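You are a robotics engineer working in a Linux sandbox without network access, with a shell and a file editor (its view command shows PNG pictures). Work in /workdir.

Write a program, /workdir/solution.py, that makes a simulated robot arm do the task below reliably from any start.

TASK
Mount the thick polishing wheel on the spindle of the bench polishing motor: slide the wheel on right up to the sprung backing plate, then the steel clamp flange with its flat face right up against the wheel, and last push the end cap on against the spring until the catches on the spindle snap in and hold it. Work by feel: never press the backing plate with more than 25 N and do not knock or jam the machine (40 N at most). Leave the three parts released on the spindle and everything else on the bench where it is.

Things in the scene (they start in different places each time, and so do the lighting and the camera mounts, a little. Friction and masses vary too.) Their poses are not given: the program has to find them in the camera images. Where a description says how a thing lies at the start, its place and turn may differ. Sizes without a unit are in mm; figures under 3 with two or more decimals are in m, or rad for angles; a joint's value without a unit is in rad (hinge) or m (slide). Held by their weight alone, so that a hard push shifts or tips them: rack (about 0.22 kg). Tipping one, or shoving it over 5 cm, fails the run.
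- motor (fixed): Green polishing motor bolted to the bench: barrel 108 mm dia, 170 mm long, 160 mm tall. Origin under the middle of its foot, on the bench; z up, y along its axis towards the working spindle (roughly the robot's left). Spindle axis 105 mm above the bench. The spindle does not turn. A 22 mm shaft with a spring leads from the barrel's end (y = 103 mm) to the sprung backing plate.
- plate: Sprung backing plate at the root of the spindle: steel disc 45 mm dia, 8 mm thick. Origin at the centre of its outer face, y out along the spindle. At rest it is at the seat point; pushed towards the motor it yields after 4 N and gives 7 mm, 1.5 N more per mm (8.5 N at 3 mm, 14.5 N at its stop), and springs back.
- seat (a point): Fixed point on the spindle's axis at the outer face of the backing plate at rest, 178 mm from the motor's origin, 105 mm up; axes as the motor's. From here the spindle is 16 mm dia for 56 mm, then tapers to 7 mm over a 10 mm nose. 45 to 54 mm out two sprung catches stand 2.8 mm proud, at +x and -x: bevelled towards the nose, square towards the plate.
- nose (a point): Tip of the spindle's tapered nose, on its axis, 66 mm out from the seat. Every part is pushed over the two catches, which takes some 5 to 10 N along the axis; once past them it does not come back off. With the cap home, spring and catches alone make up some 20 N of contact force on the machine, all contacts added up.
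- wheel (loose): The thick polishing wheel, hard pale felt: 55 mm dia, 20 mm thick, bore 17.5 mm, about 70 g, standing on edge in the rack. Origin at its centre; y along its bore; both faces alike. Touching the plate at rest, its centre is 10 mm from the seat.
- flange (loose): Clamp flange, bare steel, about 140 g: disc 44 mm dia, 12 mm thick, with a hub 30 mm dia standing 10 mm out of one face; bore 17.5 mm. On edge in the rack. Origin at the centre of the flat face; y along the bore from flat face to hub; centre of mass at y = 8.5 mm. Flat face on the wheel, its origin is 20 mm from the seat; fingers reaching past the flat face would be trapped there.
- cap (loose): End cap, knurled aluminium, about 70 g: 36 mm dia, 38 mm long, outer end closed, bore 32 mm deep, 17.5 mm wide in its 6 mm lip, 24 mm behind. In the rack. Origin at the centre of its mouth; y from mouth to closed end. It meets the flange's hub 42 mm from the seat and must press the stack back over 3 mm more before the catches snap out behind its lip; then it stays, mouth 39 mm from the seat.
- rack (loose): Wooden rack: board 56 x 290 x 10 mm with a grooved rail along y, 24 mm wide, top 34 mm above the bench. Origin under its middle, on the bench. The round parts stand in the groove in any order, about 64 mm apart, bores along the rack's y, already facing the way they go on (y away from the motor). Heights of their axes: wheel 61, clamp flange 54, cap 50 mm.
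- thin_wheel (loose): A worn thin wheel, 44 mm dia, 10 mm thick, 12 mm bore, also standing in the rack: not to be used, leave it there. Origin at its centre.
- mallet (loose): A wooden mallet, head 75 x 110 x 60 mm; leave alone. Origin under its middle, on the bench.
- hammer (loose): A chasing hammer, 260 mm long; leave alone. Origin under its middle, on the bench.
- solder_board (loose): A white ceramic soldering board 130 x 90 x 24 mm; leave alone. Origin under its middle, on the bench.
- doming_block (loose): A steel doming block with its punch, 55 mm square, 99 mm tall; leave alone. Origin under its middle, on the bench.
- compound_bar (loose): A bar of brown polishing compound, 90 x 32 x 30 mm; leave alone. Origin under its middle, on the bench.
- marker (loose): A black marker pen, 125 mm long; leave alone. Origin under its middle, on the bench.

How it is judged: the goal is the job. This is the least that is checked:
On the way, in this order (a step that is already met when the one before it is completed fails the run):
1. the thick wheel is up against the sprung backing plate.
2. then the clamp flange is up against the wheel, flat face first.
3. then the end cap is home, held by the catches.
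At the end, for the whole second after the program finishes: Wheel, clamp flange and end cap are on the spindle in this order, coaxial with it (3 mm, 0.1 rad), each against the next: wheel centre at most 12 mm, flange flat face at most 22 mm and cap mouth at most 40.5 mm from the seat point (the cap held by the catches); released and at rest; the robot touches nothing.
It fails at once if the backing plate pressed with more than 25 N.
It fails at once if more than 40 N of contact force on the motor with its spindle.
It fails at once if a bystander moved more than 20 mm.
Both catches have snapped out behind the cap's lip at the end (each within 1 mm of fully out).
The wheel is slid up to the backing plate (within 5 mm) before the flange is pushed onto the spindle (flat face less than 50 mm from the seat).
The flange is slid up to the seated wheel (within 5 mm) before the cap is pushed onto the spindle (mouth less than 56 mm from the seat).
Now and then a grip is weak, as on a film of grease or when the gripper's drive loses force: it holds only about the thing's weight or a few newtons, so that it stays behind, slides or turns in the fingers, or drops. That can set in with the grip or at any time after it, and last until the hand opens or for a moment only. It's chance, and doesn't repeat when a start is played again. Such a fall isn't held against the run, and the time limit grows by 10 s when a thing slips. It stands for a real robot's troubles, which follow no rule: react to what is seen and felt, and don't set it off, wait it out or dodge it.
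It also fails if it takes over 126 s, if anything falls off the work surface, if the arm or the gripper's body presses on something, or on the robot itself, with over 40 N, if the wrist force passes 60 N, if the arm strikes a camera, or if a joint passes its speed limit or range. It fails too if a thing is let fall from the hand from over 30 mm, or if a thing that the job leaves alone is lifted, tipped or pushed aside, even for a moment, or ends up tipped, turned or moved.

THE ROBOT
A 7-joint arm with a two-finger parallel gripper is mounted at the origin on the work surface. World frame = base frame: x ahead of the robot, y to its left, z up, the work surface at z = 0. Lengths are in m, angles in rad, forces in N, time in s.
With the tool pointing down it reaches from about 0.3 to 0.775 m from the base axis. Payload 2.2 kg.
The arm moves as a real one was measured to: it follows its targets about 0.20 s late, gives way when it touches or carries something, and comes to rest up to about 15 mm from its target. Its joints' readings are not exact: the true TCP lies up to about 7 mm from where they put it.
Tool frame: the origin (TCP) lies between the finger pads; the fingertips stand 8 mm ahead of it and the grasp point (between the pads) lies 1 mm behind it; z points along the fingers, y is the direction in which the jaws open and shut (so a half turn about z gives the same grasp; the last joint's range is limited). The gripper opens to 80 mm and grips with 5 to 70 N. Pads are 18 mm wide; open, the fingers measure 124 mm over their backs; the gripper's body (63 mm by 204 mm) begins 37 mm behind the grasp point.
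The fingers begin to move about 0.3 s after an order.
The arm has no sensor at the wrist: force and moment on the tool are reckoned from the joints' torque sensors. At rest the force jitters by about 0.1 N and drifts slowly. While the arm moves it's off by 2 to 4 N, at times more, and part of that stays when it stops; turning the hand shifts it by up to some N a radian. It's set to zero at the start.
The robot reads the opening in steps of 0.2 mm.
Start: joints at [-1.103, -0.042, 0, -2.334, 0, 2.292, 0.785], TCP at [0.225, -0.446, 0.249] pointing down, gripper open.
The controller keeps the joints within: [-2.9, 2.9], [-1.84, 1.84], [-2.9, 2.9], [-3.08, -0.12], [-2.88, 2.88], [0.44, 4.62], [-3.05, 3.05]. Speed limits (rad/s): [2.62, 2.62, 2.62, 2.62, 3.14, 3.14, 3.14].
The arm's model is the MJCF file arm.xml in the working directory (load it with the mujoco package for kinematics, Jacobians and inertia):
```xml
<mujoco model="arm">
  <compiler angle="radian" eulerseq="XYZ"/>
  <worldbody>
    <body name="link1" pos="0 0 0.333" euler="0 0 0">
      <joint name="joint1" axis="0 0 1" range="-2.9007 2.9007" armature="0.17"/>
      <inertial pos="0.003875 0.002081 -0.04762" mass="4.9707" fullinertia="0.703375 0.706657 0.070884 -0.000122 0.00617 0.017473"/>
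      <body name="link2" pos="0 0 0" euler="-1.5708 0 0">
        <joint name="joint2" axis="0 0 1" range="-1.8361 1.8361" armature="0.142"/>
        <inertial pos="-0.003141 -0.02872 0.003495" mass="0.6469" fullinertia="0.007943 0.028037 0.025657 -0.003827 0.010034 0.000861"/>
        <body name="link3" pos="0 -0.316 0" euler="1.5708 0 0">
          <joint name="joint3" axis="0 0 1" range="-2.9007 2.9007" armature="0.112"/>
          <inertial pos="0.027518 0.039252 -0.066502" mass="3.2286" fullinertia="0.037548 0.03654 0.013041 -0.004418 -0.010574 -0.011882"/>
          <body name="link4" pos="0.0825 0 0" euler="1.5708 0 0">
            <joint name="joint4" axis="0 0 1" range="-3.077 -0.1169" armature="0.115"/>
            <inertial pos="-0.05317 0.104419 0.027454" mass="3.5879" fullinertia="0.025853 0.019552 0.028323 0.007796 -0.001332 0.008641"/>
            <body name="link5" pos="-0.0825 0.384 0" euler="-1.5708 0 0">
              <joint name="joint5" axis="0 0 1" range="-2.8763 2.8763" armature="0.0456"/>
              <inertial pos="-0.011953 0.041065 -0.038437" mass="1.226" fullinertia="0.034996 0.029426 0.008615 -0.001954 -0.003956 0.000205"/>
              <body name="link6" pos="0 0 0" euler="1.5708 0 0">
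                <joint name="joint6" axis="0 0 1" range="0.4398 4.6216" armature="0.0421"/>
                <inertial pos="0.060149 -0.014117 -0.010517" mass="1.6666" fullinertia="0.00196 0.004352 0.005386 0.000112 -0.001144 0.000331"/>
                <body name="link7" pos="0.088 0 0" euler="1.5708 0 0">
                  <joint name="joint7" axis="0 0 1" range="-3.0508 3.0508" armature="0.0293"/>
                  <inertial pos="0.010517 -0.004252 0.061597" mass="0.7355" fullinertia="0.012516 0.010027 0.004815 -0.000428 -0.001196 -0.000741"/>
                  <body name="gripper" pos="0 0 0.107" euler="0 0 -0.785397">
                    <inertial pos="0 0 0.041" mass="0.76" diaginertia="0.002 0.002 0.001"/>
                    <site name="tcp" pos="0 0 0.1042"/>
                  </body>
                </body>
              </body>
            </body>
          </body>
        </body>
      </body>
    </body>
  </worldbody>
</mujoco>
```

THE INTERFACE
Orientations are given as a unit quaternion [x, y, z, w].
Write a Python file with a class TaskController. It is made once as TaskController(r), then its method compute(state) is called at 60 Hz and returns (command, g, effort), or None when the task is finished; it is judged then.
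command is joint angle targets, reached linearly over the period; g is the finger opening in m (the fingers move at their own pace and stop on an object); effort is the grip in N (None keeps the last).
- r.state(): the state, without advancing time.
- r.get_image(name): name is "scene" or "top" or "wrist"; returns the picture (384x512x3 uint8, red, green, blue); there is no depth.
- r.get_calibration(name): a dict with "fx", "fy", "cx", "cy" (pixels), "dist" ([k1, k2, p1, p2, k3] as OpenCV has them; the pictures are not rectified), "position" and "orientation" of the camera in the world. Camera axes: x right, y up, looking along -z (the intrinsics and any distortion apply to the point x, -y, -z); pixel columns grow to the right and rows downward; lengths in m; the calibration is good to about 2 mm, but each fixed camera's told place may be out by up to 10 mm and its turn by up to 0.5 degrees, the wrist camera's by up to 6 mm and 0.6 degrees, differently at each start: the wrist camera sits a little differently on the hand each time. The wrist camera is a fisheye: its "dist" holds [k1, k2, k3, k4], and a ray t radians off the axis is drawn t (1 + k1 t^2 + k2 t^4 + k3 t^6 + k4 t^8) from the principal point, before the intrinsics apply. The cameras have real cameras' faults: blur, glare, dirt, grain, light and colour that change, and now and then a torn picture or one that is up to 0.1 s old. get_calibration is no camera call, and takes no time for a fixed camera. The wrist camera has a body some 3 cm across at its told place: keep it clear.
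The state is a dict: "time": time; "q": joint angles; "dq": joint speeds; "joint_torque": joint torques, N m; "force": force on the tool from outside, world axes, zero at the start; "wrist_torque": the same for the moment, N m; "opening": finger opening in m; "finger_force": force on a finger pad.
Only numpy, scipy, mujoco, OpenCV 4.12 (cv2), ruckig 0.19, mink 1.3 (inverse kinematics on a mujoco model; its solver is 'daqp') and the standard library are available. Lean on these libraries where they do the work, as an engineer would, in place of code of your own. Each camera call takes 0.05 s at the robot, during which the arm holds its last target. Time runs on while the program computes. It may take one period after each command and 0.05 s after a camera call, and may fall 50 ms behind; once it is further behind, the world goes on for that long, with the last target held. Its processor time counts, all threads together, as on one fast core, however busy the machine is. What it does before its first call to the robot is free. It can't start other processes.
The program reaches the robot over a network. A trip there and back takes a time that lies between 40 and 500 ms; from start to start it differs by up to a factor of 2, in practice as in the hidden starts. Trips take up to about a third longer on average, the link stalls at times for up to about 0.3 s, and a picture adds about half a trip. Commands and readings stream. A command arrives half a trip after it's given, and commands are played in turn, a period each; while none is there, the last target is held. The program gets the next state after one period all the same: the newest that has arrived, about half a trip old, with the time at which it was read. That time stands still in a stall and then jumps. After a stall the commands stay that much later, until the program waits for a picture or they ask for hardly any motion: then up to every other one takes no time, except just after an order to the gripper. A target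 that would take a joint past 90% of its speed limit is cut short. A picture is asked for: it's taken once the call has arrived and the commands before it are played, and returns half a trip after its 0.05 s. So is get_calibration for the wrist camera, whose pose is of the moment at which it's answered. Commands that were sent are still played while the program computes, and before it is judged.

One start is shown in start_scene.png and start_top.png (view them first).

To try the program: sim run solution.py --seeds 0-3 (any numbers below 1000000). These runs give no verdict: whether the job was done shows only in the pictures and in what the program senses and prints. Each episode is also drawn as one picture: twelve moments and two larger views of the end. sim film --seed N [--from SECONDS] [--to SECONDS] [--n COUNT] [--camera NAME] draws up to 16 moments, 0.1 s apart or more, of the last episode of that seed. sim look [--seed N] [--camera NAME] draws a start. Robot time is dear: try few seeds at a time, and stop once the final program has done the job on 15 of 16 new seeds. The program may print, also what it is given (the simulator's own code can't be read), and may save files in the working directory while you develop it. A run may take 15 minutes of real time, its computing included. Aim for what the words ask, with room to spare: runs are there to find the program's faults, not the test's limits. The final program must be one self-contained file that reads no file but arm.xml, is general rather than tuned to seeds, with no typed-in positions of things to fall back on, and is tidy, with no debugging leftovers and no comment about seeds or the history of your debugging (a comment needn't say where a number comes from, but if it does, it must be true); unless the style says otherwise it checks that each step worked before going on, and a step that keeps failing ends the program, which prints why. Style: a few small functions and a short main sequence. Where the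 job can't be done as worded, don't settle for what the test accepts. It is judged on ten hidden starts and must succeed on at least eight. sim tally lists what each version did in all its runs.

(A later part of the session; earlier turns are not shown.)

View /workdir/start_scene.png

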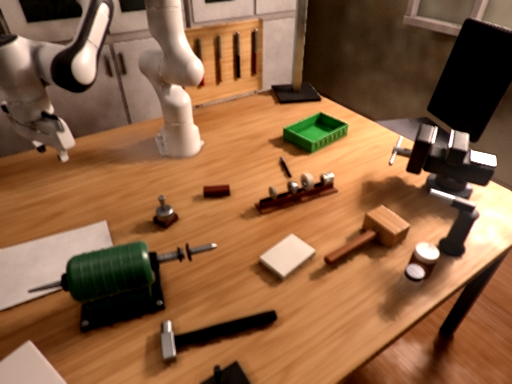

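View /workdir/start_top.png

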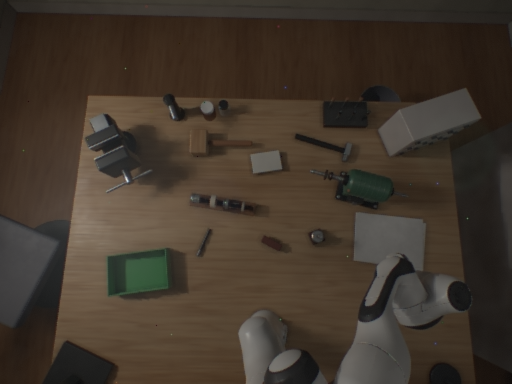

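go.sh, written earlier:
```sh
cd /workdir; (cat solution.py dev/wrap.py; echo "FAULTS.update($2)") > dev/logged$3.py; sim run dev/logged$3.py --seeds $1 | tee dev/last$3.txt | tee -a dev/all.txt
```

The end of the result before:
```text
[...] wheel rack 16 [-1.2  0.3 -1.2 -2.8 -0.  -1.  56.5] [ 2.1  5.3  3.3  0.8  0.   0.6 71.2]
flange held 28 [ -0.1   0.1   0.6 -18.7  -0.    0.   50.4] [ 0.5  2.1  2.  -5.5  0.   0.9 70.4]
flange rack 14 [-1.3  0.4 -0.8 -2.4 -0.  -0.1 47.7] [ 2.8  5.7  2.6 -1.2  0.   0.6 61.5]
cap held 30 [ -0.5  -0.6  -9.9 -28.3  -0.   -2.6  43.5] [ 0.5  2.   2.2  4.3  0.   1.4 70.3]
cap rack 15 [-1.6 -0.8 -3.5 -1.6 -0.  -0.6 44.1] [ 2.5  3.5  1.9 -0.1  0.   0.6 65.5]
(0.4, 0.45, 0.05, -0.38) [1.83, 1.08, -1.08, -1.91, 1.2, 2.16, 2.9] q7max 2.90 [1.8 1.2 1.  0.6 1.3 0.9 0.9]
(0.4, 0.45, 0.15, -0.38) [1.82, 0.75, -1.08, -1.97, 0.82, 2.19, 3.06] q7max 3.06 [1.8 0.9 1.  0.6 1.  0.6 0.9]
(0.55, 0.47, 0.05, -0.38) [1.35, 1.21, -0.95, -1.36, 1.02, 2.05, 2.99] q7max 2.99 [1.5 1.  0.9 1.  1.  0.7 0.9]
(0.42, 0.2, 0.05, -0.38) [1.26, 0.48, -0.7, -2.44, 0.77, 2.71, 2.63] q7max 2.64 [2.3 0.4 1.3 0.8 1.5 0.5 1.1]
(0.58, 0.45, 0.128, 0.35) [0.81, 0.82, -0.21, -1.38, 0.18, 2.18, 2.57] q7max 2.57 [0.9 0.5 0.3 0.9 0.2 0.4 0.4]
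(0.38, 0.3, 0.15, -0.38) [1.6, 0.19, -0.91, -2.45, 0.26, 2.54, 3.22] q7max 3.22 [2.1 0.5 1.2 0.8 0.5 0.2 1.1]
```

```bash
cd /workdir; time bash dev/go.sh 100-107 "{}" | grep -v "drawn\|nose\|in_rack"
```

```bash
cd /workdir; cat solution.py
```

```text
seed 100: ran (90.17 s, 5.45 s of it while the program computed)
  peaks (forces smoothed over 0.04 s; joint_speed as a share of its limit): {'wrist_N': 14.22, 'joint_speed': 0.5}
  printed:
      [11.1] find_parts 0.51 rack offset [  5.4  18.1  55.9   0.    0.  -15.3]
      [18.3] find_held 0.62 [-0.1  1.9  1.8 -0.8] ff 13
    The grip on the wheel failed on lifting: gripping it again.
      [27.0] find_held 0.60 [0.1 1.3 0.5 4.9] ff 60
      [30.7] find_held 0.69 [0.1 1.4 0.3 3.2] ff 60
      [34.4] find_depth 0.49 depth 48.6 hand [ 0.2 46.4 -1.1] F [-0.6  4.   0.9]
      [36.0] find_depth 0.49 depth 34.6 hand [ 0.4 33.  -1.5] F [-0.4  3.2 -0.7]
      [42.3] find_depth 0.65 depth 1.7 hand [ 0.6 80.  45.2] F [-1.8  2.4  1.7]
      [50.1] find_held 0.63 [  0.1   1.2   0.7 -18. ] ff 60
      [54.2] find_held 0.68 [  0.1   1.1   0.8 -17.9] ff 60
      [57.9] find_depth 0.50 depth 48.3 hand [ 0.  47.8 -3. ] F [ 0.2  5.6 -2.7]
      [59.5] find_depth 0.43 depth 32.9 hand [ 0.2 33.4 -2.9] F [-0.3  2.3 -0.2]
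      [65.2] find_depth 0.63 depth 21.0 hand [ 0.8 79.8 45.3] F [-2.3  1.7  0.8]
      [73.3] find_held 0.53 [ 0.4  0.7 -0.1 -6. ] ff 60
      [76.8] find_held 0.62 [ 0.3  0.8 -0.2 -7.9] ff 60
      [80.7] find_depth 0.39 depth 47.2 hand [-0.  48.2 -2. ] F [-0.6  6.8 -1.8]
      [82.2] find_depth 0.42 depth 40.2 hand [ 0.  41.9 -2.2] F [-0.   6.4 -1.3]
      [87.9] find_depth 0.44 depth 39.5 hand [ 1.4 72.3 46.3] F [-1.   1.7  0.4]
      [87.9] spring_squeeze 2.8
    Done: wheel, flange and cap are on the spindle, and the catches hold the spring in.
    data/r_222309042.pkl weak samples 208
seed 101: ran (82.55 s, 5.55 s of it while the program computed)
  peaks (forces smoothed over 0.04 s; joint_speed as a share of its limit): {'wrist_N': 15.02, 'joint_speed': 0.72}
  printed:
      [11.8] find_parts 0.51 rack offset [ 1.1  8.1 52.8  0.   0.  -9.9]
      [19.4] find_held 0.61 [0.1 0.5 1.2 1.2] ff 60
      [23.2] find_held 0.65 [-0.   0.7  1.   4.4] ff 60
      [26.7] find_depth 0.49 depth 47.9 hand [-0.1 47.2 -2.1] F [ 1.2  6.8 -1.2]
      [28.4] find_depth 0.49 depth 33.9 hand [-0.  33.4 -2.2] F [-1.4  3.4  0.1]
      [34.8] find_depth 0.62 depth 1.0 hand [ 1.5 82.3 46.5] F [-0.  -0.7 -1.5]
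      [42.5] find_held 0.63 [  0.1   0.    2.2 -14.3] ff 60
      [46.2] find_held 0.71 [ -0.    0.1   2.1 -17. ] ff 60
      [49.7] find_depth 0.56 depth 47.6 hand [-0.4 47.9 -3.9] F [-0.9  6.6 -1.7]
      [51.3] find_depth 0.37 depth 32.2 hand [-0.4 33.2 -4.1] F [-0.8  4.1 -2.9]
      [57.0] find_depth 0.52 depth 20.3 hand [ 1.6 82.9 46.5] F [ 0.7  0.3 -1.2]
      [65.1] find_held 0.63 [ 0.   1.3  0.8 -7.9] ff 60
      [69.5] find_held 0.67 [  0.    1.4   0.7 -10.3] ff 60
      [73.0] find_depth 0.37 depth 47.2 hand [-0.2 46.4 -2.4] F [-0.7  6.6  0.2]
      [74.5] find_depth 0.38 depth 40.9 hand [-0.2 40.7 -2.6] F [-1.7  7.2  0.5]
      [80.1] find_depth 0.62 depth 39.5 hand [ 2.2 76.5 47. ] F [-0.1 -0.3 -1.8]
      [80.1] spring_squeeze 2.5
    Done: wheel, flange and cap are on the spindle, and the catches hold the spring in.
    data/r_222290986.pkl weak samples 6
seed 102: ran (77.46 s, 5.67 s of it while the program computed)
  peaks (forces smoothed over 0.04 s; joint_speed as a share of its limit): {'wrist_N': 15.18, 'joint_speed': 0.55}
  printed:
      [10.7] find_parts 0.47 rack offset [  2.3 -10.3  54.7   0.    0.   -3.3]
      [17.4] find_held 0.51 [ 0.1  0.2 -0.4  3.3] ff 60
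      [21.3] find_held 0.52 [ 0.1  0.3 -0.5  5.5] ff 60
      [24.6] find_depth 0.34 depth 47.9 hand [-0.1 47.6 -0.5] F [0.4 4.3 0.7]
      [26.2] find_depth 0.44 depth 35.3 hand [-0.1 34.6 -0.7] F [ 0.5  1.8 -1.8]
      [32.2] find_depth 0.49 depth 1.0 hand [ 3.1 82.  46.7] F [-1.   0.6  0.4]
      [39.7] find_held 0.44 [ 0.1  1.1  1.2 -9.5] ff 60
      [43.2] find_held 0.55 [  0.1   1.1   1.1 -10.5] ff 60
      [46.6] find_depth 0.39 depth 48.3 hand [-0.5 47.  -2.9] F [ 0.4  5.8 -2.1]
      [48.1] find_depth 0.32 depth 33.6 hand [-0.4 31.9 -3.1] F [ 2.6  2.6 -2.1]
      [53.6] find_depth 0.47 depth 20.3 hand [ 3.  83.2 46.8] F [ 0.7 -0.4 -0.4]
      [61.2] find_held 0.50 [-0.3  1.5  1.7 -8.3] ff 60
      [64.9] find_held 0.56 [-0.2  1.6  1.5 -8.7] ff 60
      [68.2] find_depth 0.25 depth 47.9 hand [-0.5 47.3 -4.8] F [ 1.   5.3 -2.7]
      [69.7] find_depth 0.24 depth 40.2 hand [-0.5 41.1 -5. ] F [ 0.4  7.7 -3.7]
      [75.2] find_depth 0.44 depth 39.5 hand [ 1.9 77.1 47.2] F [-0.3 -0.3 -1.7]
      [75.2] spring_squeeze 2.5
    Done: wheel, flange and cap are on the spindle, and the catches hold the spring in.
    data/r_222280521.pkl weak samples 17
seed 103: ran (83.53 s, 5.28 s of it while the program computed)
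  peaks (forces smoothed over 0.04 s; joint_speed as a share of its limit): {'wrist_N': 14.33, 'joint_speed': 0.49}
  printed:
      [11.9] find_parts 0.56 rack offset [  4.  -10.3  54.2   0.    0.   10.7]
      [19.4] find_held 0.62 [ 0.1  0.7  1.4 -0.9] ff 60
      [23.4] find_held 0.62 [0.1 0.8 1.6 1.5] ff 60
      [26.9] find_depth 0.43 depth 48.6 hand [ 0.  47.  -2.6] F [-2.4  4.3 -2. ]
      [28.7] find_depth 0.45 depth 33.9 hand [ 0.1 33.4 -2.7] F [-0.1  1.1 -3.6]
      [35.2] find_depth 0.66 depth 1.0 hand [ 2.4 81.7 46.7] F [-0.5 -1.4 -1.1]
      [42.9] find_held 0.62 [  0.1   0.7   1.8 -15.4] ff 60
      [46.7] find_held 0.64 [  0.    0.7   1.8 -11.9] ff 60
      [50.2] find_depth 0.55 depth 48.3 hand [-0.3 47.3 -3.2] F [-2.7  2.8 -2.3]
      [52.0] find_depth 0.37 depth 34.3 hand [-0.2 32.9 -3.2] F [-0.3  1.8 -2.8]
      [57.9] find_depth 0.63 depth 20.3 hand [ 3.1 82.4 46.6] F [ 1.4  0.4 -2.3]
      [66.0] find_held 0.56 [ 0.6  1.5  0.7 -7.6] ff 60
      [70.2] find_held 0.61 [ 0.3  1.4  1.2 -2.4] ff 60
      [73.7] find_depth 0.36 depth 47.2 hand [-0.5 45.9 -2.2] F [-0.8  4.4 -2.2]
      [75.3] find_depth 0.32 depth 40.9 hand [-0.6 39.6 -2.4] F [-2.6  4.3 -1.9]
      [81.1] find_depth 0.56 depth 39.5 hand [ 3.1 76.2 46.6] F [ 1.2 -1.  -2.5]
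      [81.1] spring_squeeze 2.3
    Done: wheel, flange and cap are on the spindle, and the catches hold the spring in.
    data/r_222294355.pkl weak samples 9
seed 104: ran (86.33 s, 5.4 s of it while the program computed)
  peaks (forces smoothed over 0.04 s; joint_speed as a share of its limit): {'wrist_N': 14.53, 'joint_speed': 0.5}
  printed:
      [10.5] find_parts 0.51 rack offset [  9.6  -2.2  53.3   0.    0.  -24.2]
      [17.7] find_held 0.60 [-0.   1.1  1.4 -0.2] ff 60
      [21.2] find_held 0.66 [-0.1  1.2  1.2  3.6] ff 60
      [24.7] find_depth 0.44 depth 48.6 hand [ 0.2 46.9 -2.5] F [ 2.4  4.2 -0.4]
      [26.2] find_depth 0.45 depth 33.2 hand [ 0.3 33.4 -2.8] F [ 0.2  1.5 -1.8]
      [32.2] find_depth 0.61 depth 1.7 hand [ 1.1 81.9 44.9] F [-0.3  0.2 -0.7]
      [39.5] find_held 0.65 [  0.1   0.6   1.8 -14.4] ff 45
    The grip on the flange failed on lifting: gripping it again.
      [47.8] find_held 0.63 [  0.1   1.    1.8 -12.3] ff 60
      [51.6] find_held 0.71 [  0.1   1.1   1.6 -12.2] ff 60
      [55.2] find_depth 0.50 depth 48.3 hand [-0.  47.  -3.6] F [-0.5  4.3 -2.4]
      [56.6] find_depth 0.41 depth 30.8 hand [ 0.  30.7 -3.8] F [ 1.   0.1 -2.4]
      [62.1] find_depth 0.48 depth 20.3 hand [ 0.7 83.6 45.4] F [ 0.3 -1.6 -0.3]
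      [69.6] find_held 0.63 [-0.1  1.1  1.5 -7.9] ff 60
      [73.6] find_held 0.67 [ -0.1   1.2   1.2 -11.6] ff 60
      [77.2] find_depth 0.41 depth 48.6 hand [-0.  48.3 -3.8] F [ 0.4  5.1 -1.6]
      [78.6] find_depth 0.42 depth 40.9 hand [ 0.1 41.7 -4.1] F [ 2.2  4.  -3.7]
      [84.1] find_depth 0.44 depth 39.5 hand [ 1.  76.8 46.2] F [-1.2 -0.2  0.7]
      [84.1] spring_squeeze 2.4
    Done: wheel, flange and cap are on the spindle, and the catches hold the spring in.
    data/r_222527779.pkl weak samples 8
seed 105: ran (87.55 s, 5.51 s of it while the program computed)
  peaks (forces smoothed over 0.04 s; joint_speed as a share of its limit): {'wrist_N': 14.6, 'joint_speed': 0.54}
  printed:
      [11.0] find_parts 0.54 rack offset [ 6.3 11.9 53.6  0.   0.  26.7]
      [18.1] find_held 0.64 [ 0.2  0.5  1.6 -1.5] ff 60
      [21.8] find_held 0.66 [ 0.1  0.7  1.5 -0.2] ff 60
      [25.6] find_depth 0.45 depth 47.2 hand [-0.3 47.2 -2.2] F [-0.3  4.4 -0.3]
      [27.3] find_depth 0.45 depth 33.9 hand [-0.3 33.5 -2.4] F [ 1.6  2.5 -1.4]
      [33.4] find_depth 0.64 depth 1.0 hand [ 1.8 79.1 46.2] F [0.4 0.7 0.2]
      [40.6] find_held 0.61 [  0.3   1.1   1.4 -11.5] ff 60
      [44.1] find_held 0.68 [  0.6  -0.   -0.9 -23.7] ff 60
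      [47.7] find_depth 0.50 depth 48.3 hand [-0.5 47.3  1. ] F [0.2 4.7 0.2]
      [49.2] find_depth 0.43 depth 35.0 hand [-0.3 33.4  1.7] F [-0.5  0.  -2.3]
      [54.7] find_depth 0.54 depth 20.3 hand [ 1.6 79.8 46.4] F [ 1.8 -1.5 -1.4]
      [62.0] find_held 0.66 [  0.3   0.5 -10.6 -20.4] ff 60
    The grip on the cap failed on lifting: gripping it again.
      [70.9] find_held 0.57 [ 0.1  1.2  1.6 -3.5] ff 60
      [74.6] find_held 0.67 [ 0.   1.4  1.3 -6.8] ff 60
      [78.2] find_depth 0.34 depth 47.2 hand [-0.3 47.  -2.5] F [ 2.1  3.  -0.5]
      [79.6] find_depth 0.34 depth 41.6 hand [-0.3 40.7 -2.7] F [ 2.5  4.4 -0.9]
      [85.3] find_depth 0.58 depth 40.2 hand [ 1.8 72.7 46.7] F [ 2.2 -0.8 -0.2]
      [85.3] spring_squeeze 2.2
    Done: wheel, flange and cap are on the spindle, and the catches hold the spring in.
    data/r_222539477.pkl weak samples 66
seed 106: ran (90.08 s, 5.38 s of it while the program computed)
  peaks (forces smoothed over 0.04 s; joint_speed as a share of its limit): {'wrist_N': 14.22, 'joint_speed': 0.58}
  printed:
      [11.4] find_parts 0.55 rack offset [  5.1   8.5  54.4   0.    0.  -19.6]
      [18.6] find_held 0.67 [ -0.1  -1.1 -10.8 -13.3] ff 46
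    The grip on the wheel failed on lifting: gripping it again.
      [27.3] find_held 0.65 [-0.   1.1  1.9 -3.5] ff 60
      [31.2] find_held 0.71 [-0.1  1.2  1.9 -0.1] ff 60
      [34.8] find_depth 0.49 depth 48.6 hand [ 0.2 47.  -2.9] F [ 0.4  4.1 -1. ]
      [36.4] find_depth 0.50 depth 34.6 hand [ 0.2 34.3 -3.1] F [ 0.5  1.7 -1.6]
      [42.9] find_depth 0.66 depth 1.7 hand [ 4.4 84.9 47.5] F [ 0.2 -0.7  0.8]
      [50.5] find_held 0.61 [  0.1   0.5   0.8 -18.9] ff 60
      [54.1] find_held 0.68 [  0.1   0.3   0.7 -20. ] ff 60
      [57.6] find_depth 0.59 depth 48.3 hand [-0.3 47.8 -2.3] F [ 2.2  3.9 -1.1]
      [59.2] find_depth 0.37 depth 31.5 hand [-0.2 32.7 -2.2] F [ 2.2  2.5 -1.1]
      [65.1] find_depth 0.58 depth 20.3 hand [ 3.9 82.7 47.4] F [-0.1 -1.1  1. ]
      [73.0] find_held 0.60 [-0.3  0.9  1.3 -2.8] ff 60
      [76.8] find_held 0.63 [-0.2  0.9  1.5  0.3] ff 60
      [80.3] find_depth 0.39 depth 47.9 hand [-0.1 48.1 -3.4] F [ 1.2  4.  -0.3]
      [81.8] find_depth 0.38 depth 40.9 hand [-0.2 41.5 -3.6] F [2.  5.8 0.2]
      [87.6] find_depth 0.53 depth 39.5 hand [ 3.3 75.8 46.6] F [ 0.3 -0.9  0.2]
      [87.6] spring_squeeze 2.6
    Done: wheel, flange and cap are on the spindle, and the catches hold the spring in.
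    data/r_222555605.pkl weak samples 89
seed 107: ran (88.62 s, 5.38 s of it while the program computed)
  peaks (forces smoothed over 0.04 s; joint_speed as a share of its limit): {'wrist_N': 14.77, 'joint_speed': 0.44}
  printed:
      [10.7] find_parts 0.50 rack offset [ 11.8 -18.   54.7   0.    0.  -20.7]
      [17.8] find_held 0.56 [ 0.1  2.2  1.7 -2.3] ff 60
      [21.3] find_held 0.62 [ 0.1  2.4  1.5 -1.2] ff 60
      [24.6] find_depth 0.43 depth 47.9 hand [-0.3 44.9 -2.9] F [ 1.4  5.5 -2.4]
      [26.2] find_depth 0.43 depth 32.5 hand [-0.3 30.1 -3. ] F [ 2.2  3.9 -2.4]
      [32.3] find_depth 0.59 depth 1.7 hand [ 2.3 84.8 46.5] F [1.3 0.5 1.1]
      [39.8] find_held 0.64 [  0.4   1.7   1.3 -13.2] ff 60
      [43.5] find_held 0.67 [  0.3   1.8   1.2 -15. ] ff 60
      [46.8] find_depth 0.56 depth 48.3 hand [-0.4 45.6 -2. ] F [0.2 6.3 0.3]
      [48.3] find_depth 0.41 depth 33.6 hand [-0.4 30.4 -2.1] F [ 2.7  3.2 -2. ]
      [53.8] find_depth 0.57 depth 20.3 hand [ 2.3 82.8 46.6] F [ 3.1  2.2 -0.9]
      [61.6] find_held 0.60 [ 0.2  2.2  1.3 -8.5] ff 60
    The grip on the cap failed on lifting: gripping it again.
      [72.2] find_held 0.60 [-0.1  2.4  2.1 -9.7] ff 60
      [76.2] find_held 0.64 [-0.   2.4  2.2 -9.9] ff 60
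      [79.5] find_depth 0.33 depth 47.9 hand [-0.3 45.6 -4.1] F [ 1.8  6.6 -1.6]
      [80.9] find_depth 0.36 depth 40.9 hand [-0.4 39.7 -4.3] F [-0.4  7.5 -1.6]
      [86.4] find_depth 0.52 depth 40.2 hand [ 2.3 76.5 46.6] F [ 2.3 -0.5 -0.3]
      [86.4] spring_squeeze 2.3
    Done: wheel, flange and cap are on the spindle, and the catches hold the spring in.
    data/r_222572089.pkl weak samples 8
8 run

real	8m59.391s
user	0m0.067s
sys	0m0.031s
```

```text
"""Mount the polishing wheel, the clamp flange and the end cap on the motor's spindle.

The fixed cameras find the motor and the rack roughly. The wrist camera, calibrated on the
fingertips, fits outlines to the spindle and to the parts, in the rack and in the hand. The arm
is a spring, so a push is bounded by how far its target may run ahead of the hand.
Poses are 4x4 matrices; a round thing's frame has y along its axis, away from the motor.
"""
import itertools
from collections import deque, namedtuple

import cv2
import mink
import mujoco
import numpy as np
import ruckig
from numpy.linalg import inv, norm
from scipy.ndimage import maximum_filter1d
from scipy.spatial.transform import Rotation

cv2.setNumThreads(1)
MM, DT = 1e-3, 1 / 60

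# Corners (y, radius) of the profile and of rings on the faces, in mm from the face that leads.
Shape = namedtuple("Shape", "profile rings")
# height: of the axis in the rack; origin, grip: y of the part's origin and of the pads' middle;
# touch, home: depth (seat to leading face) on meeting the stack and when mounted; press: seating force.
Part = namedtuple("Part", "name shape width height origin grip weight touch home press", defaults=[None] * 5)
WHEEL = Part("wheel", Shape([(0, 27.5), (20, 27.5)], [(y, r) for y in (0, 20) for r in (8.75, 14)]),
             0.055, 0.061, 0.010, 0.011, 0.7, 0.0, 0.0, 7.5)
FLANGE = Part("flange", Shape([(0, 22), (12, 22), (12, 15), (22, 15)], [(0, 9.5), (22, 8.75)]),
              0.044, 0.054, 0.0, 0.0128, 1.4, 0.020, 0.020, 8.5)
CAP = Part("cap", Shape([(0, 17.9), (34.5, 18.3), (38, 14.5)], [(0, 9)]),
           0.036, 0.050, 0.0, 0.019, 0.7, 0.042, 0.039, 15)
THIN = Part("thin wheel", Shape([(0, 22), (10, 22)], [(0, 6), (10, 6)]), 0.044, 0.054, 0.005)
PARTS = WHEEL, FLANGE, CAP
SHAFT = 8
COLLAR, PLATE, TAPER = [(-28, 17), (-20, 17), (-20, 0)], [(-4.5, 0), (-4.5, 22.5), (0, 22.5)], [(56, SHAFT), (66.5, 3.3)]
SPINDLE = Shape(COLLAR + PLATE + [(0, SHAFT)] + TAPER, [])
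NOSE, PAST_CATCHES = 0.066, 0.0445
OPEN, GRIP_FORCE, MOST_PUSH = 0.08, 60, 16
SQUEEZE = 0.004  # the fingers close only this far past a part's width, so they cannot pinch the machine
TRAVEL_HEIGHT, SLIP, TRIES = 0.128, 0.0035, 4


class Failure(Exception):
    """A step that kept failing."""


# ---------------------------------------------------------------- geometry

def pose(x=0.0, y=0.0, z=0.0, rx=0.0, ry=0.0, rz=0.0):
    T = np.eye(4)
    T[:3, :3], T[:3, 3] = Rotation.from_rotvec([rx, ry, rz]).as_matrix(), (x, y, z)
    return T


def vector(T):
    return np.r_[T[:3, 3], Rotation.from_matrix(T[:3, :3]).as_rotvec()]


def apply(T, points):
    return points @ T[:3, :3].T + T[:3, 3]


def grid(*spans):
    """All combinations of n values between -r and r, for each (r, n)."""
    return np.array(list(itertools.product(*[np.linspace(-r, r, n) for r, n in spans])))


# The hand pointing down, jaws across the y axis and the camera on the motor's side.
DOWN = pose(rx=np.pi) @ pose(rz=np.pi / 2)
FIXED = (0, 1)


def grasp(part):
    """The hand in the part's frame."""
    return pose(y=part.grip) @ DOWN


# ---------------------------------------------------------------- cameras

def camera_pose(cal):
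    """The camera in the world, with x right, y down and z ahead."""
    return pose(*cal["position"], *Rotation.from_quat(cal["orientation"]).as_rotvec()) @ pose(rx=np.pi)


def project(cal, points):
    K = np.array([[cal["fx"], 0, cal["cx"]], [0, cal["fy"], cal["cy"]], [0, 0, 1]])
    lens = cv2.fisheye if len(cal["dist"]) == 4 else cv2
    uv = lens.projectPoints(points.reshape(1, -1, 3), np.zeros(3), np.zeros(3), K, np.array(cal["dist"]))[0]
    return uv.reshape(*points.shape[:-1], 2)


def sample(image, uv):
    return cv2.remap(image, uv.astype("f4"), None, cv2.INTER_LINEAR, borderMode=cv2.BORDER_REPLICATE)


CELL = 0.004
BENCH = np.stack(np.meshgrid(np.arange(0.2, 0.9, CELL), np.arange(-0.65, 0.65, CELL), indexing="ij"), -1)


def plan_view(image, cal, z):
    """Log colours of the plane at height z, and the same relative to their surroundings, as R, G, B maps."""
    points = np.dstack([BENCH, np.full(BENCH.shape[:2], z)])
    view = sample(cv2.GaussianBlur(image, (0, 0), 0.8), project(cal, apply(inv(camera_pose(cal)), points)))
    colour, around = (np.log(v.transpose(2, 0, 1) + np.float32(8)) for v in (view, cv2.medianBlur(view, 51)))
    return colour, colour - around


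def find_bar(evidence, width, length, pieces, allowed):
    """Score and pose of the rectangle that stands out best in a plan view, all along its length."""
    rows, cols = evidence.shape
    step, across = length / pieces / CELL, round(width / CELL - 1) | 1
    side, end = round(width / 2 / CELL + 3.5), round(length / 2 / CELL + 3)
    found = []
    for yaw in np.arange(-0.7, 0.71, 0.035):
        M = cv2.getRotationMatrix2D((cols / 2, rows / 2), -np.degrees(yaw), 1) + [[0, 0, 0], [0, 0, 80]]
        turned = cv2.warpAffine(evidence, M, (cols, rows + 160))
        inside, rim, cap = (cv2.blur(turned, k) for k in ((round(step) | 1, across), (round(step) | 1, 5), (5, across)))
        contrast = inside - (np.roll(rim, side, 0) + np.roll(rim, -side, 0)) / 2
        along = [np.roll(contrast, round((k - (pieces - 1) / 2) * step), 1) for k in range(pieces)]
        score = (np.min(along, 0) + np.mean(along, 0)) / 2 - 0.15 * (np.roll(cap, end, 1) + np.roll(cap, -end, 1))
        score = cv2.warpAffine(score, M, (cols, rows), flags=cv2.INTER_LINEAR | cv2.WARP_INVERSE_MAP) * allowed
        found.append((score.max(), pose(*BENCH.reshape(-1, 2)[score.argmax()], rz=yaw)))
    return max(found, key=lambda f: f[0])


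def survey(pictures):
    """Rough poses of the seat and the rack, from a green barrel and a dark red board with grey things on it."""
    maps = []
    for image, cal in pictures:
        (R, G, _), _ = plan_view(image, cal, 0.105)
        green = np.clip((G - R + 0.05) / 0.25, 0, 1)
        (R, G, _), (_, light, _) = plan_view(image, cal, 0.015)
        red = np.clip(-light / 0.6, 0, 1) * np.clip(0.6 + (R - G - np.median(R - G)) / 0.3, 0, 1)
        _, (R, light, B) = plan_view(image, cal, 0.055)
        maps.append((green, red, np.clip((B - R - 0.08) / 0.25, 0, 1) * np.clip(1.75 + light / 0.4, 0, 1)))
    green, red, grey = np.mean(maps, axis=0)
    near_both = np.minimum(cv2.blur(red, (15, 9)) / 0.2, 1) * np.minimum(0.4 + cv2.blur(grey, (31, 13)) / 0.15, 1)
    reach = norm(BENCH, axis=2) < 0.74
    room_ahead = norm(BENCH + [0, 0.35], axis=2) < 0.74
    motor_score, motor = find_bar(green, 0.108, 0.170, 2, reach & room_ahead)
    past_nose = (BENCH - motor[:2, 3]) @ motor[:2, 1] > 0.33
    rack_score, rack = find_bar(np.minimum(red + grey, 1) * near_both, 0.056, 0.290, 6, reach & past_nose)
    if min(motor_score, rack_score) < 0.1:
        raise Failure("the fixed cameras do not show the motor and the rack")
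    return motor @ pose(y=0.178, z=0.105), rack


# ---------------------------------------------------------------- outlines in the wrist camera

def segment(a, b, step=1.5):
    a, b = np.array(a, float), np.array(b, float)
    n = max(2, int(norm(b - a) / step))
    return a + np.outer((np.arange(n) + 0.5) / n, b - a), np.tile((b - a) / norm(b - a), (n, 1))


def round_edges(shape, eye):
    """Points (mm) and tangents of a round shape's rims and flanks as seen from the eye."""
    edges = []
    for y, r in [corner for corner in shape.profile if corner[1] != SHAFT] + shape.rings:
        a = np.linspace(0, 2 * np.pi, int(3 * r), endpoint=False)
        edges.append((np.c_[r * np.cos(a), y + 0 * a, r * np.sin(a)], np.c_[-np.sin(a), 0 * a, np.cos(a)]))
    for (y0, r0), (y1, r1) in zip(shape.profile, shape.profile[1:]):
        graze = (r0 + (r1 - r0) / (y1 - y0) * (eye[1] - y0)) / np.hypot(eye[0], eye[2]) if y1 > y0 + 0.6 and r0 else 1
        if abs(graze) < 1:
            for a in np.arctan2(eye[2], eye[0]) + np.array([1, -1]) * np.arccos(graze):
                edges.append(segment([r0 * np.cos(a), y0, r0 * np.sin(a)], [r1 * np.cos(a), y1, r1 * np.sin(a)]))
    points, tangents = map(np.vstack, zip(*edges))
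    sight = (eye - points) / norm(eye - points, axis=1, keepdims=True)
    x, y, z = (points + sight * np.geomspace(1.5, 70, 16)[:, None, None]).T
    seen = (np.hypot(x, z) > np.interp(y, *np.transpose(shape.profile), 0, 0) - 0.15).all(1)
    return points[seen], tangents[seen]


def fingertip_edges(half_opening):
    """Points (mm, tool frame) and tangents of the black fingertips' clear edges."""
    w, inner, outer, root, tip = 8.2, 0.2, 10.2, -8.3, 8
    edges = []
    for side in (1, -1):
        a, b = side * (half_opening + inner), side * (half_opening + outer)
        ends = [((w, a, tip), (w, b, tip)), ((w, b, root), (w, b, tip)), ((-w, a, root), (-w, b, root)),
                ((w, a, tip), (w - 5, a, tip)), ((-w, a, root), (-w, a, root + 7))]
        edges += [segment(*pair, step=1) for pair in ends]
    return map(np.vstack, zip(*edges))


def behind_hand(points, eye, half_opening):
    """Which points (mm, tool frame) the fingers or the gripper's body hide."""
    h = half_opening
    finger = np.array([[[-10, h - 0.5, -11], [10, h + 15, 9]], [[-11, h + 8, -40], [11, h + 27, -9]]])
    boxes = np.vstack([finger, finger * [1, -1, 1], [[[-33, -102, -100], [11, 102, -37]]]])
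    t = (boxes[:, :, None] - points) / (eye - points)
    return (np.maximum(t.min(1).max(2), 0) < np.minimum(t.max(1).min(2), 1)).any(0)


class View:
    """A wrist picture with the hand's pose; the shape None stands for the fingertips, posed in the tool frame."""

    def __init__(self, image, cal, hand, mount, opening):
        self.cal, self.hand, self.mount, self.half_opening = cal, hand, mount, opening / 2 / MM
        R, G, B = cv2.split(image.astype("f4") / np.float32(np.median(image[60:260, 150:360]) + 1))
        self.colour = cv2.GaussianBlur(np.dstack([(R + G + B) / 3, R - B, R - G]), (0, 0), 0.7)
        gx, gy = (cv2.Sobel(self.colour, -1, *d, scale=1 / 8) for d in ((1, 0), (0, 1)))
        self.tensor = np.dstack([np.einsum("ijk,ijk->ij", *g) for g in ((gx, gx), (gx, gy), (gy, gy))])

    def outline(self, shape, T):
        """Pixels, normals, Jacobians by pose, and weights of the visible edges of a shape at T."""
        in_tool = T if shape is None else inv(self.hand) @ T
        in_camera = inv(self.mount) @ in_tool
        if shape is None:
            points, tangents = fingertip_edges(self.half_opening)
        else:
            points, tangents = round_edges(shape, inv(in_camera)[:3, 3] / MM)
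            seen = ~behind_hand(apply(in_tool, points * MM) / MM, self.mount[:3, 3] / MM, self.half_opening)
            seen[:1] = True
            points, tangents = points[seen], tangents[seen]
        points = points * MM
        uv = project(self.cal, apply(in_camera, points[:, None] + np.eye(4, 3, -1) * 1e-5))
        shift = (uv[:, 1:] - uv[:, :1]) / 1e-5
        along = np.einsum("nk,nkj->nj", tangents, shift)
        length = norm(along, axis=1)
        jacobian = np.concatenate([shift, np.cross(points[:, :, None], shift, axis=1)], 1)
        return uv[:, 0], along[:, ::-1] * [1, -1] / length[:, None], jacobian, length / length.max()

    def match(self, shape, T, steps=np.zeros((1, 6))):
        """How well (0 to 1) the picture's edges follow the outline, for each small step from T."""
        uv, normal, jacobian, weight = self.outline(shape, T)
        S = sample(self.tensor, uv + np.tensordot(steps, jacobian, (1, 1)))
        a, b = normal.T.astype("f4")
        across = abs(S[..., 0] * a * a + 2 * S[..., 1] * a * b + S[..., 2] * b * b)
        edge = np.maximum(np.sqrt(across) - np.sqrt(abs(S[..., 0] + S[..., 2] - across)), 0)
        return edge / (edge + 0.04) @ weight / max(weight.sum(), 10)

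    def edge_equations(self, shape, T, spread):
        """Normal equations that pull the outline onto the edges within about spread pixels."""
        uv, normal, jacobian, weight = self.outline(shape, T)
        s = np.arange(-4.5, 4.6, 0.25)
        colours = sample(self.colour, uv[:, None] + s[:, None] * normal[:, None])
        edge, s = norm(colours[:, 4:] - colours[:, :-4], axis=2), s[3:-3]
        before, here, after = edge[:, :-2], edge[:, 1:-1], edge[:, 2:]
        merit = (here >= before) * (here > after) * here / (here + 0.1) * np.exp(-0.5 * (s / spread) ** 2)
        place = s + 0.125 * (after - before) / np.maximum(2 * here - before - after, 1e-6)
        best = np.arange(len(uv)), merit.argmax(1)
        A = np.einsum("nkj,nj->nk", jacobian, normal)
        weighted = A.T * merit[best] * weight
        return weighted @ A, weighted @ place[best]


def refine(views, shape, T, sigma, prior=None):
    """Fit a shape's pose to the edges, sigma being the trust in the prior; returns pose and match."""
    prior = T if prior is None else prior
    trust = np.diag(1 / np.square(sigma))
    for spread in (2, 1.5, 1, 1, 0.7, 0.7):
        H, g = map(sum, zip(*[view.edge_equations(shape, T, spread) for view in views]))
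        T = T @ pose(*np.linalg.solve(H + trust, g + trust @ vector(inv(T) @ prior)))
    return T, np.mean([view.match(shape, T) for view in views])


def locate(views, shape, starts, spans, sigma):
    """Search a grid round each start pose, then refine the best few places."""
    steps = grid(*spans)
    scores = np.array([sum(view.match(shape, T, steps) for view in views) for T in starts])
    fits = []
    for _ in range(3):
        i, k = np.unravel_index(scores.argmax(), scores.shape)
        scores[i, norm(steps[:, :3] - steps[k, :3], axis=1) < 3 * MM] = 0
        fits.append(refine(views, shape, starts[i] @ pose(*steps[k]), sigma, starts[i]))
    return max(fits, key=lambda fit: fit[1])


def find_fingertips(views):
    return locate(views, None, [np.eye(4)], [(0.009, 19)] * 3 + [FIXED] * 3, [0.004] * 3 + [0.001] * 3)


def find_parts(view, rack):
    """Poses of the parts by name, and their mean match: the best row of four, about 64 mm apart."""
    parts, felt = (WHEEL, FLANGE, CAP, THIN), np.array([1, -1, -1, 1])
    xs, ys = np.linspace(-0.03, 0.03, 41), np.arange(-169.5, 170) * MM
    steps = grid((0.03, 41), (0.0095, 20), (0.004, 2), FIXED, FIXED, FIXED)
    scores = np.array([np.hstack([view.match(p.shape, rack @ pose(0, y - p.origin, p.height), steps)
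                                  .reshape(41, 20, 2).max(2) for y in np.linspace(-0.16, 0.16, 17)]) for p in parts])
    tops = np.stack(np.broadcast_arrays(xs[:, None], ys + 0.003, 0.072), -1)
    colour = sample(view.colour, project(view.cal, apply(inv(view.hand @ view.mount) @ rack, tops)))
    scores += 0.3 * felt[:, None, None] * np.clip(colour[..., 1] / (colour[..., 0] + 0.01), -0.3, 0.5)
    lines = grid((0.024, 33), (0.16, 33))
    columns = np.round((lines[:, :1] + lines[:, 1:] * ys - xs[0]) / (xs[1] - xs[0])).astype(int).clip(0, 40)
    on_line = scores[:, columns, np.arange(len(ys))]
    nearby = maximum_filter1d(on_line, 17, axis=2)
    orders = list(itertools.permutations(range(4)))
    totals = np.array([sum(nearby[k, :, 64 * slot:64 * slot + 148] for k, slot in enumerate(o)) for o in orders])
< truncated lines 292-346 >
....shape.rings, depth))


def find_depth(view, part, seat):
    """How far from the seat the part's leading face is on the spindle, and the match."""
    steps = grid((0.002, 7), (0.0028, 9), (0.0015, 3), FIXED, FIXED, FIXED)
    depths = np.arange(part.touch - 0.006, NOSE + 0.002, 0.7 * MM)
    scores = np.array([view.match(stack(part, depth), seat, steps) for depth in depths])
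    i, k = np.unravel_index(scores.argmax(), scores.shape)
    return depths[i], view.match(part.shape, seat @ pose(*steps[k]) @ pose(y=depths[i]))[0]


def spring_squeeze(view, seat):
    """How far the plate, with the wheel on it, is pressed in towards the fixed collar."""
    def shift(profile, span):
        spans = [(0.004, 7), (span, 15), FIXED, FIXED, FIXED, FIXED]
        T, _ = locate([view], Shape(profile, []), [seat], spans, [0.002, 0.01, 0.0002, 0.001, 0.001, 0.001])
        return (inv(seat) @ T)[1, 3]

    return shift(COLLAR[:2], 0.0025) - shift(PLATE[1:] + WHEEL.shape.profile, 0.006)


# ---------------------------------------------------------------- the arm

class Arm:
    """Moves the hand; methods that take time are generators that yield once a period."""
    # The servo's springs, the joints' friction and the load it sags under, fitted to recorded motion.
    JOINT_GAIN = np.diag([50, 30, 50, 30, 37, 39, 12])
    TOOL_GAIN = np.diag([340, 340, 340, 15, 15, 15])
    FRICTION = np.array([0.88, 1.05, 0.55, 0.92, 1.2, 0.85, 0.4])
    TORQUE_BIAS = np.array([0.33, -0.45, -0.12, 0.25, 0.08, 0.33, 0.02])
    HAND_LOAD = 1.3

    def __init__(self, robot):
        model = mujoco.MjModel.from_xml_path("arm.xml")
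        self.target, self.actual = mink.Configuration(model), mink.Configuration(model)
        self.tasks = mink.FrameTask("tcp", "site", 1, 0.3), mink.PostureTask(model, np.eye(7)[2] * 0.1)
        self.limits = model.jnt_range.T + [[0.03], [-0.03]]
        self.robot, self.history = robot, deque(maxlen=120)
        self.read(robot.state())
        self.target.update(self.state["q"])
        self.x = vector(self.hand @ inv(DOWN))
        self.sliding, self.opening, self.load = np.zeros(7), OPEN, 0
        self.aim(self.x)
        self.fixed_pictures = [(robot.get_image(c), robot.get_calibration(c)) for c in ("top", "scene")]
        self.cal = robot.get_calibration("wrist")
        self.trip = min((robot.state()["time"] - self.state["time"]) / 3.8, 0.5)
        self.mount = inv(self.hand) @ camera_pose(self.cal)

    def read(self, state):
        self.state = state
        self.actual.update(state["q"])
        self.hand = self.actual.get_transform_frame_to_world("tcp", "site").as_matrix()
        self.history.append((state["time"], self.hand[:3, 3]))

    def still(self, duration):
        recent = [p for t, p in self.history if t >= self.state["time"] - duration]
        return len(recent) > 3 and np.ptp(recent, axis=0).max() < 0.3 * MM

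    def aim(self, x):
        """Set the joint command for the pose x, with friction and weight fed forward."""
        previous, self.x = self.target.q, x
        last_joint = 0.75 * np.pi + np.arctan2(x[1], x[0]) - x[5]
        swivel = -np.clip((last_joint - 2.45) / 1.05, 0, 1.1)  # keeps the last joint off its limit
        self.tasks[0].set_target(mink.SE3.from_matrix(pose(*x) @ DOWN))
        self.tasks[1].set_target(np.eye(7)[2] * swivel)
        for _ in range(2):
            self.target.integrate_inplace(mink.solve_ik(self.target, self.tasks, DT, "daqp", 1e-8, limits=[]), DT)
        self.sliding = np.clip(self.sliding + (self.target.q - previous) / 0.001, -1, 1)
        J = np.kron(np.eye(2), (pose(*x) @ DOWN)[:3, :3]) @ self.target.get_frame_jacobian("tcp", "site")
        give = inv(self.JOINT_GAIN + J.T @ self.TOOL_GAIN @ J)
        torque = self.FRICTION * self.sliding + self.TORQUE_BIAS + J[2] * (self.HAND_LOAD + self.load)
        self.command = np.clip(self.target.q + give @ torque, *self.limits)
        self.compliance = J[:3] @ give @ J[:3].T

    def wait(self, duration):
        for _ in range(round(duration / DT)):
            yield

    def move(self, *poses, speed=0.38):
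        """Go through the poses, rounding the corners."""
        planner, now, step = ruckig.Ruckig(6, DT), ruckig.InputParameter(6), ruckig.OutputParameter(6)
        now.current_position, now.synchronization = self.x, ruckig.Synchronization.Phase
        now.max_velocity, now.max_acceleration, now.max_jerk = [speed] * 3 + [1] * 3, [1] * 3 + [3] * 3, [3.5] * 3 + [12] * 3
        for i, T in enumerate(poses):
            now.target_position = goal = vector(T @ inv(DOWN))
            working = True
            while working and (i == len(poses) - 1 or norm(goal[:3] - self.x[:3]) > 0.012):
                working = planner.update(now, step) == ruckig.Result.Working
                step.pass_to_input(now)
                self.aim(np.array(step.new_position))
                yield

    def settle(self):
        yield from self.wait(self.trip + 0.3)
        for _ in range(90):
            if self.still(0.12):
                break
            yield

    def reach(self, T, slack=0.002):
        """Move to a free pose, to within slack along y and tighter across; urge on joints that stick."""
        yield from self.move(T, speed=0.1)
        for gain in (0, 0.7, 0.7):
            yield from self.settle()
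            error = (T - self.hand)[:3, 3]
            if (abs(error) < (0.0018, slack, 0.0018)).all():
                return
            self.sliding = np.clip((self.target.q - self.state["q"]) / 0.001, -1, 1)
            self.aim(self.x + np.r_[gain * error, 0, 0, 0])
        yield from self.settle()
        if norm((T - self.hand)[:3, 3]) > 0.006:
            raise Failure("the arm does not reach its target")

    def fingers(self, opening):
        self.opening = opening
        yield from self.wait(self.trip + 0.3)
        for _ in range(45):
            if abs(self.state["opening"] - opening) < MM or (opening < OPEN and self.firm()):
                break
            yield

    def firm(self):
        return self.state["finger_force"] > 0.8 * GRIP_FORCE

    def look(self, pause=0.55):
        yield from self.wait(pause)
        for _ in range(3):
            image = self.robot.get_image("wrist")
            self.read(self.robot.state())
            if abs(self.state["dq"]).max() < 0.015:
                break
        self.view = View(image, self.cal, self.hand, self.mount, self.state["opening"])
        return self.view

    def push(self, T, axis, force=0):
        """Run the target along the axis to T, and beyond by what presses with `force`, unless it is felt to jam."""
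        give = axis @ self.compliance @ axis
        goal = T[:3, 3] @ axis + force * give
        unloaded = self.state["force"] @ axis + (self.x[:3] - self.hand[:3, 3]) @ axis / give
        jammed = 0
        while (target := self.x[:3] @ axis) < goal - 0.1 * MM and jammed < self.trip + 0.6:
            step = min(0.03 * DT, goal - target, self.hand[:3, 3] @ axis + MOST_PUSH * give - target)
            if step > 0.02 * MM and unloaded - self.state["force"] @ axis < MOST_PUSH + 4:
                self.aim(self.x + np.r_[step * axis, 0, 0, 0])
                jammed = 0
            else:
                jammed += DT
            yield

    def release(self):
        """Take the load off the hand where it is, then open the fingers."""
        yield from self.move(pose(*self.hand[:3, 3], *self.x[3:]) @ pose(y=-MM) @ DOWN, speed=0.06)
        self.load = 0
        yield from self.fingers(OPEN)


# ---------------------------------------------------------------- the job

def above(T, z):
    return pose(z=max(z - T[2, 3], 0)) @ T


def travel(arm, *poses):
    yield from arm.move(above(pose(*arm.x) @ DOWN, TRAVEL_HEIGHT), above(poses[0], TRAVEL_HEIGHT), *poses)


def see(arm, what, find, least=0.33):
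    """Take wrist pictures until find(view) matches well enough; returns what it found."""
    for pause in (0.55, 0.1, 0.1):
        found, match = find((yield from arm.look(pause)))
        if match > least:
            return found
    raise Failure(f"the wrist camera does not show {what}")


def find_spindle(arm, rough):
    """Calibrate the wrist camera on the fingertips at two openings, then measure the seat from two places."""
    wide = yield from arm.look(0)
    arm.opening = 0.03
    over = rough @ pose(y=0.07, z=0.045) @ DOWN
    yield from arm.move(above(over, 0.22), over)
    tips = yield from see(arm, "the fingertips", lambda view: find_fingertips([wide, view]))
    arm.opening, arm.mount = OPEN, inv(tips) @ arm.mount
    spans = [(0.054, 55), (0.036, 25), (0.008, 3), FIXED, FIXED, (0.18, 7)]
    sigma = [0.03, 0.03, 0.006, 0.008, 0.001, 0.15]
    seat = yield from see(arm, "the spindle", lambda view: locate([view], SPINDLE, [rough], spans, sigma), 0.38)
    first = arm.view
    yield from arm.move(seat @ pose(y=0.105, z=0.005) @ DOWN, speed=0.15)
    return (yield from see(arm, "the spindle", lambda view: refine([first, view], SPINDLE, seat, sigma), 0.38))


def holding(arm, part):
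    """The part's pose in the hand, or None if the fingers are empty."""
    def find(view):
        return (None, 1) if arm.state["finger_force"] < 0.2 else find_held(view, part)

    return (yield from see(arm, f"the {part.name} in the hand", find))


def sound(arm, part, held):
    """Whether the fingers press the part and it sits between the pads as it was gripped."""
    if held is None or not arm.firm():
        return False
    _, back, up, turn, _, skew = vector(grasp(part) @ held)
    return max(abs(back), abs(up + turn * part.grip - MM)) < 4.5 * MM and max(abs(turn), abs(skew)) < 0.12


def put_back(arm, part, place, held):
    """Stand the part in the groove again, tilting the hand no more than keeps the camera clear."""
    if held is not None:
        turn = vector(grasp(part) @ held)[3]
        left = turn - np.clip(turn, -0.45, 0.45)
        centre = pose(y=part.grip)
        yield from arm.reach(place @ centre @ pose(z=0.002 + 0.02 * abs(left), rx=left) @ inv(held @ centre), 0.004)
    arm.load = 0
    yield from arm.fingers(OPEN)


def pick(arm, part, place):
    """Take the part just out of the groove with a sound grip; returns its place there."""
    for _ in range(TRIES):
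        yield from travel(arm, place @ pose(z=0.048) @ grasp(part))
        seen = yield from see(arm, f"the {part.name} in the rack", lambda view: find_in_rack(view, part, place))
        place = pose(*(seen - place)[:3, 3]) @ place
        yield from arm.reach(seen @ grasp(part))
        yield from arm.fingers(part.width - SQUEEZE)
        arm.load = part.weight
        yield from arm.move(seen @ pose(z=0.012) @ grasp(part), speed=0.05)
        held = yield from holding(arm, part)
        if sound(arm, part, held):
            return place
        print(f"The grip on the {part.name} failed on lifting: gripping it again.")
        yield from put_back(arm, part, place, held)
    raise Failure(f"the {part.name} keeps slipping out of the grip")


def thread(arm, part, seat, held):
    """Push the part over the catches in steps, watching for slip; backs off if it slips or sticks.

    Returns its pose in the hand and whether it is now on the spindle.
    """
    yield from arm.reach(seat @ pose(y=NOSE + 0.007) @ inv(held), 0.004)
    for target in (0.040, 0.032, 0.025, 0.020):
        yield from arm.push(seat @ pose(y=target) @ inv(held), -seat[:3, 1])
        depth, _ = find_depth((yield from arm.look()), part, seat)
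        slip = depth - (inv(seat) @ arm.hand @ held)[1, 3]
        credible = slip > -4.5 * MM
        if credible and depth < PAST_CATCHES:
            return (held @ pose(y=slip) if slip > SLIP else held), True
        if not credible or slip > SLIP or depth > NOSE - 0.01:
            break
    clear = seat @ pose(y=NOSE + 0.022) @ inv(held)
    yield from arm.push(clear, seat[:3, 1])
    held = yield from holding(arm, part)
    return held, held is None or norm((clear - arm.hand)[:3, 3]) > 0.02


def press_home(arm, part, seat, held):
    """Press the part against the stack and let go; grip and press again while it is not seen to be home."""
    for _ in range(TRIES):
        if sound(arm, part, held):
            yield from arm.push(seat @ pose(y=part.home) @ inv(held), -seat[:3, 1], part.press)
            yield from arm.settle()
        yield from arm.release()
        yield from travel(arm, seat @ pose(y=0.09, z=0.045) @ DOWN)
        depth = yield from see(arm, f"the {part.name} on the spindle", lambda view: find_depth(view, part, seat),
                               0.26 if part is CAP else 0.36)
        if depth < part.home + 3.5 * MM and (part is not CAP or spring_squeeze(arm.view, seat) > 1.2 * MM):
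            return
        print(f"The {part.name} is not home: gripping it again.")
        yield from arm.move(seat @ pose(y=depth, z=0.045) @ grasp(part))
        yield from arm.reach(seat @ pose(y=depth) @ grasp(part))
        yield from arm.fingers(part.width - SQUEEZE)
        held = inv(arm.hand) @ seat @ pose(y=depth)
    raise Failure(f"the {part.name} does not stay home")


def mount(arm, part, place, seat):
    for _ in range(TRIES):
        place = yield from pick(arm, part, place)
        yield from travel(arm, *(seat @ pose(y=NOSE + gap) @ grasp(part) for gap in (0.05, 0.022)))
        held = yield from holding(arm, part)
        if sound(arm, part, held):
            seen = find_nose(arm.view, part, seat)
            held, on_spindle = yield from thread(arm, part, seen, held)
            if on_spindle:
                return (yield from press_home(arm, part, seen, held))
        print(f"The {part.name} {'dropped' if held is None else 'slipped or stuck'}: back to the rack.")
        if held is not None:
            yield from travel(arm, place @ pose(z=0.035) @ grasp(part))
            held = yield from holding(arm, part)
        yield from put_back(arm, part, place, held)
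    raise Failure(f"the {part.name} does not go over the catches")


def job(arm):
    seat, rack = survey(arm.fixed_pictures)
    seat = yield from find_spindle(arm, seat)
    yield from travel(arm, rack @ pose(y=0.10, z=0.15) @ DOWN)
    places = yield from see(arm, "the parts in the rack", lambda view: find_parts(view, rack), 0.36)
    for part in PARTS:
        yield from mount(arm, part, places[part.name], seat)
    print("Done: wheel, flange and cap are on the spindle, and the catches hold the spring in.")


class TaskController:
    def __init__(self, robot):
        self.arm = Arm(robot)
        self.steps = job(self.arm)

    def compute(self, state):
        self.arm.read(state)
        try:
            next(self.steps)
        except StopIteration:
            return None
        except Failure as reason:
            print("Stopped:", reason)
            return None
        return self.arm.command, self.arm.opening, GRIP_FORCE
```

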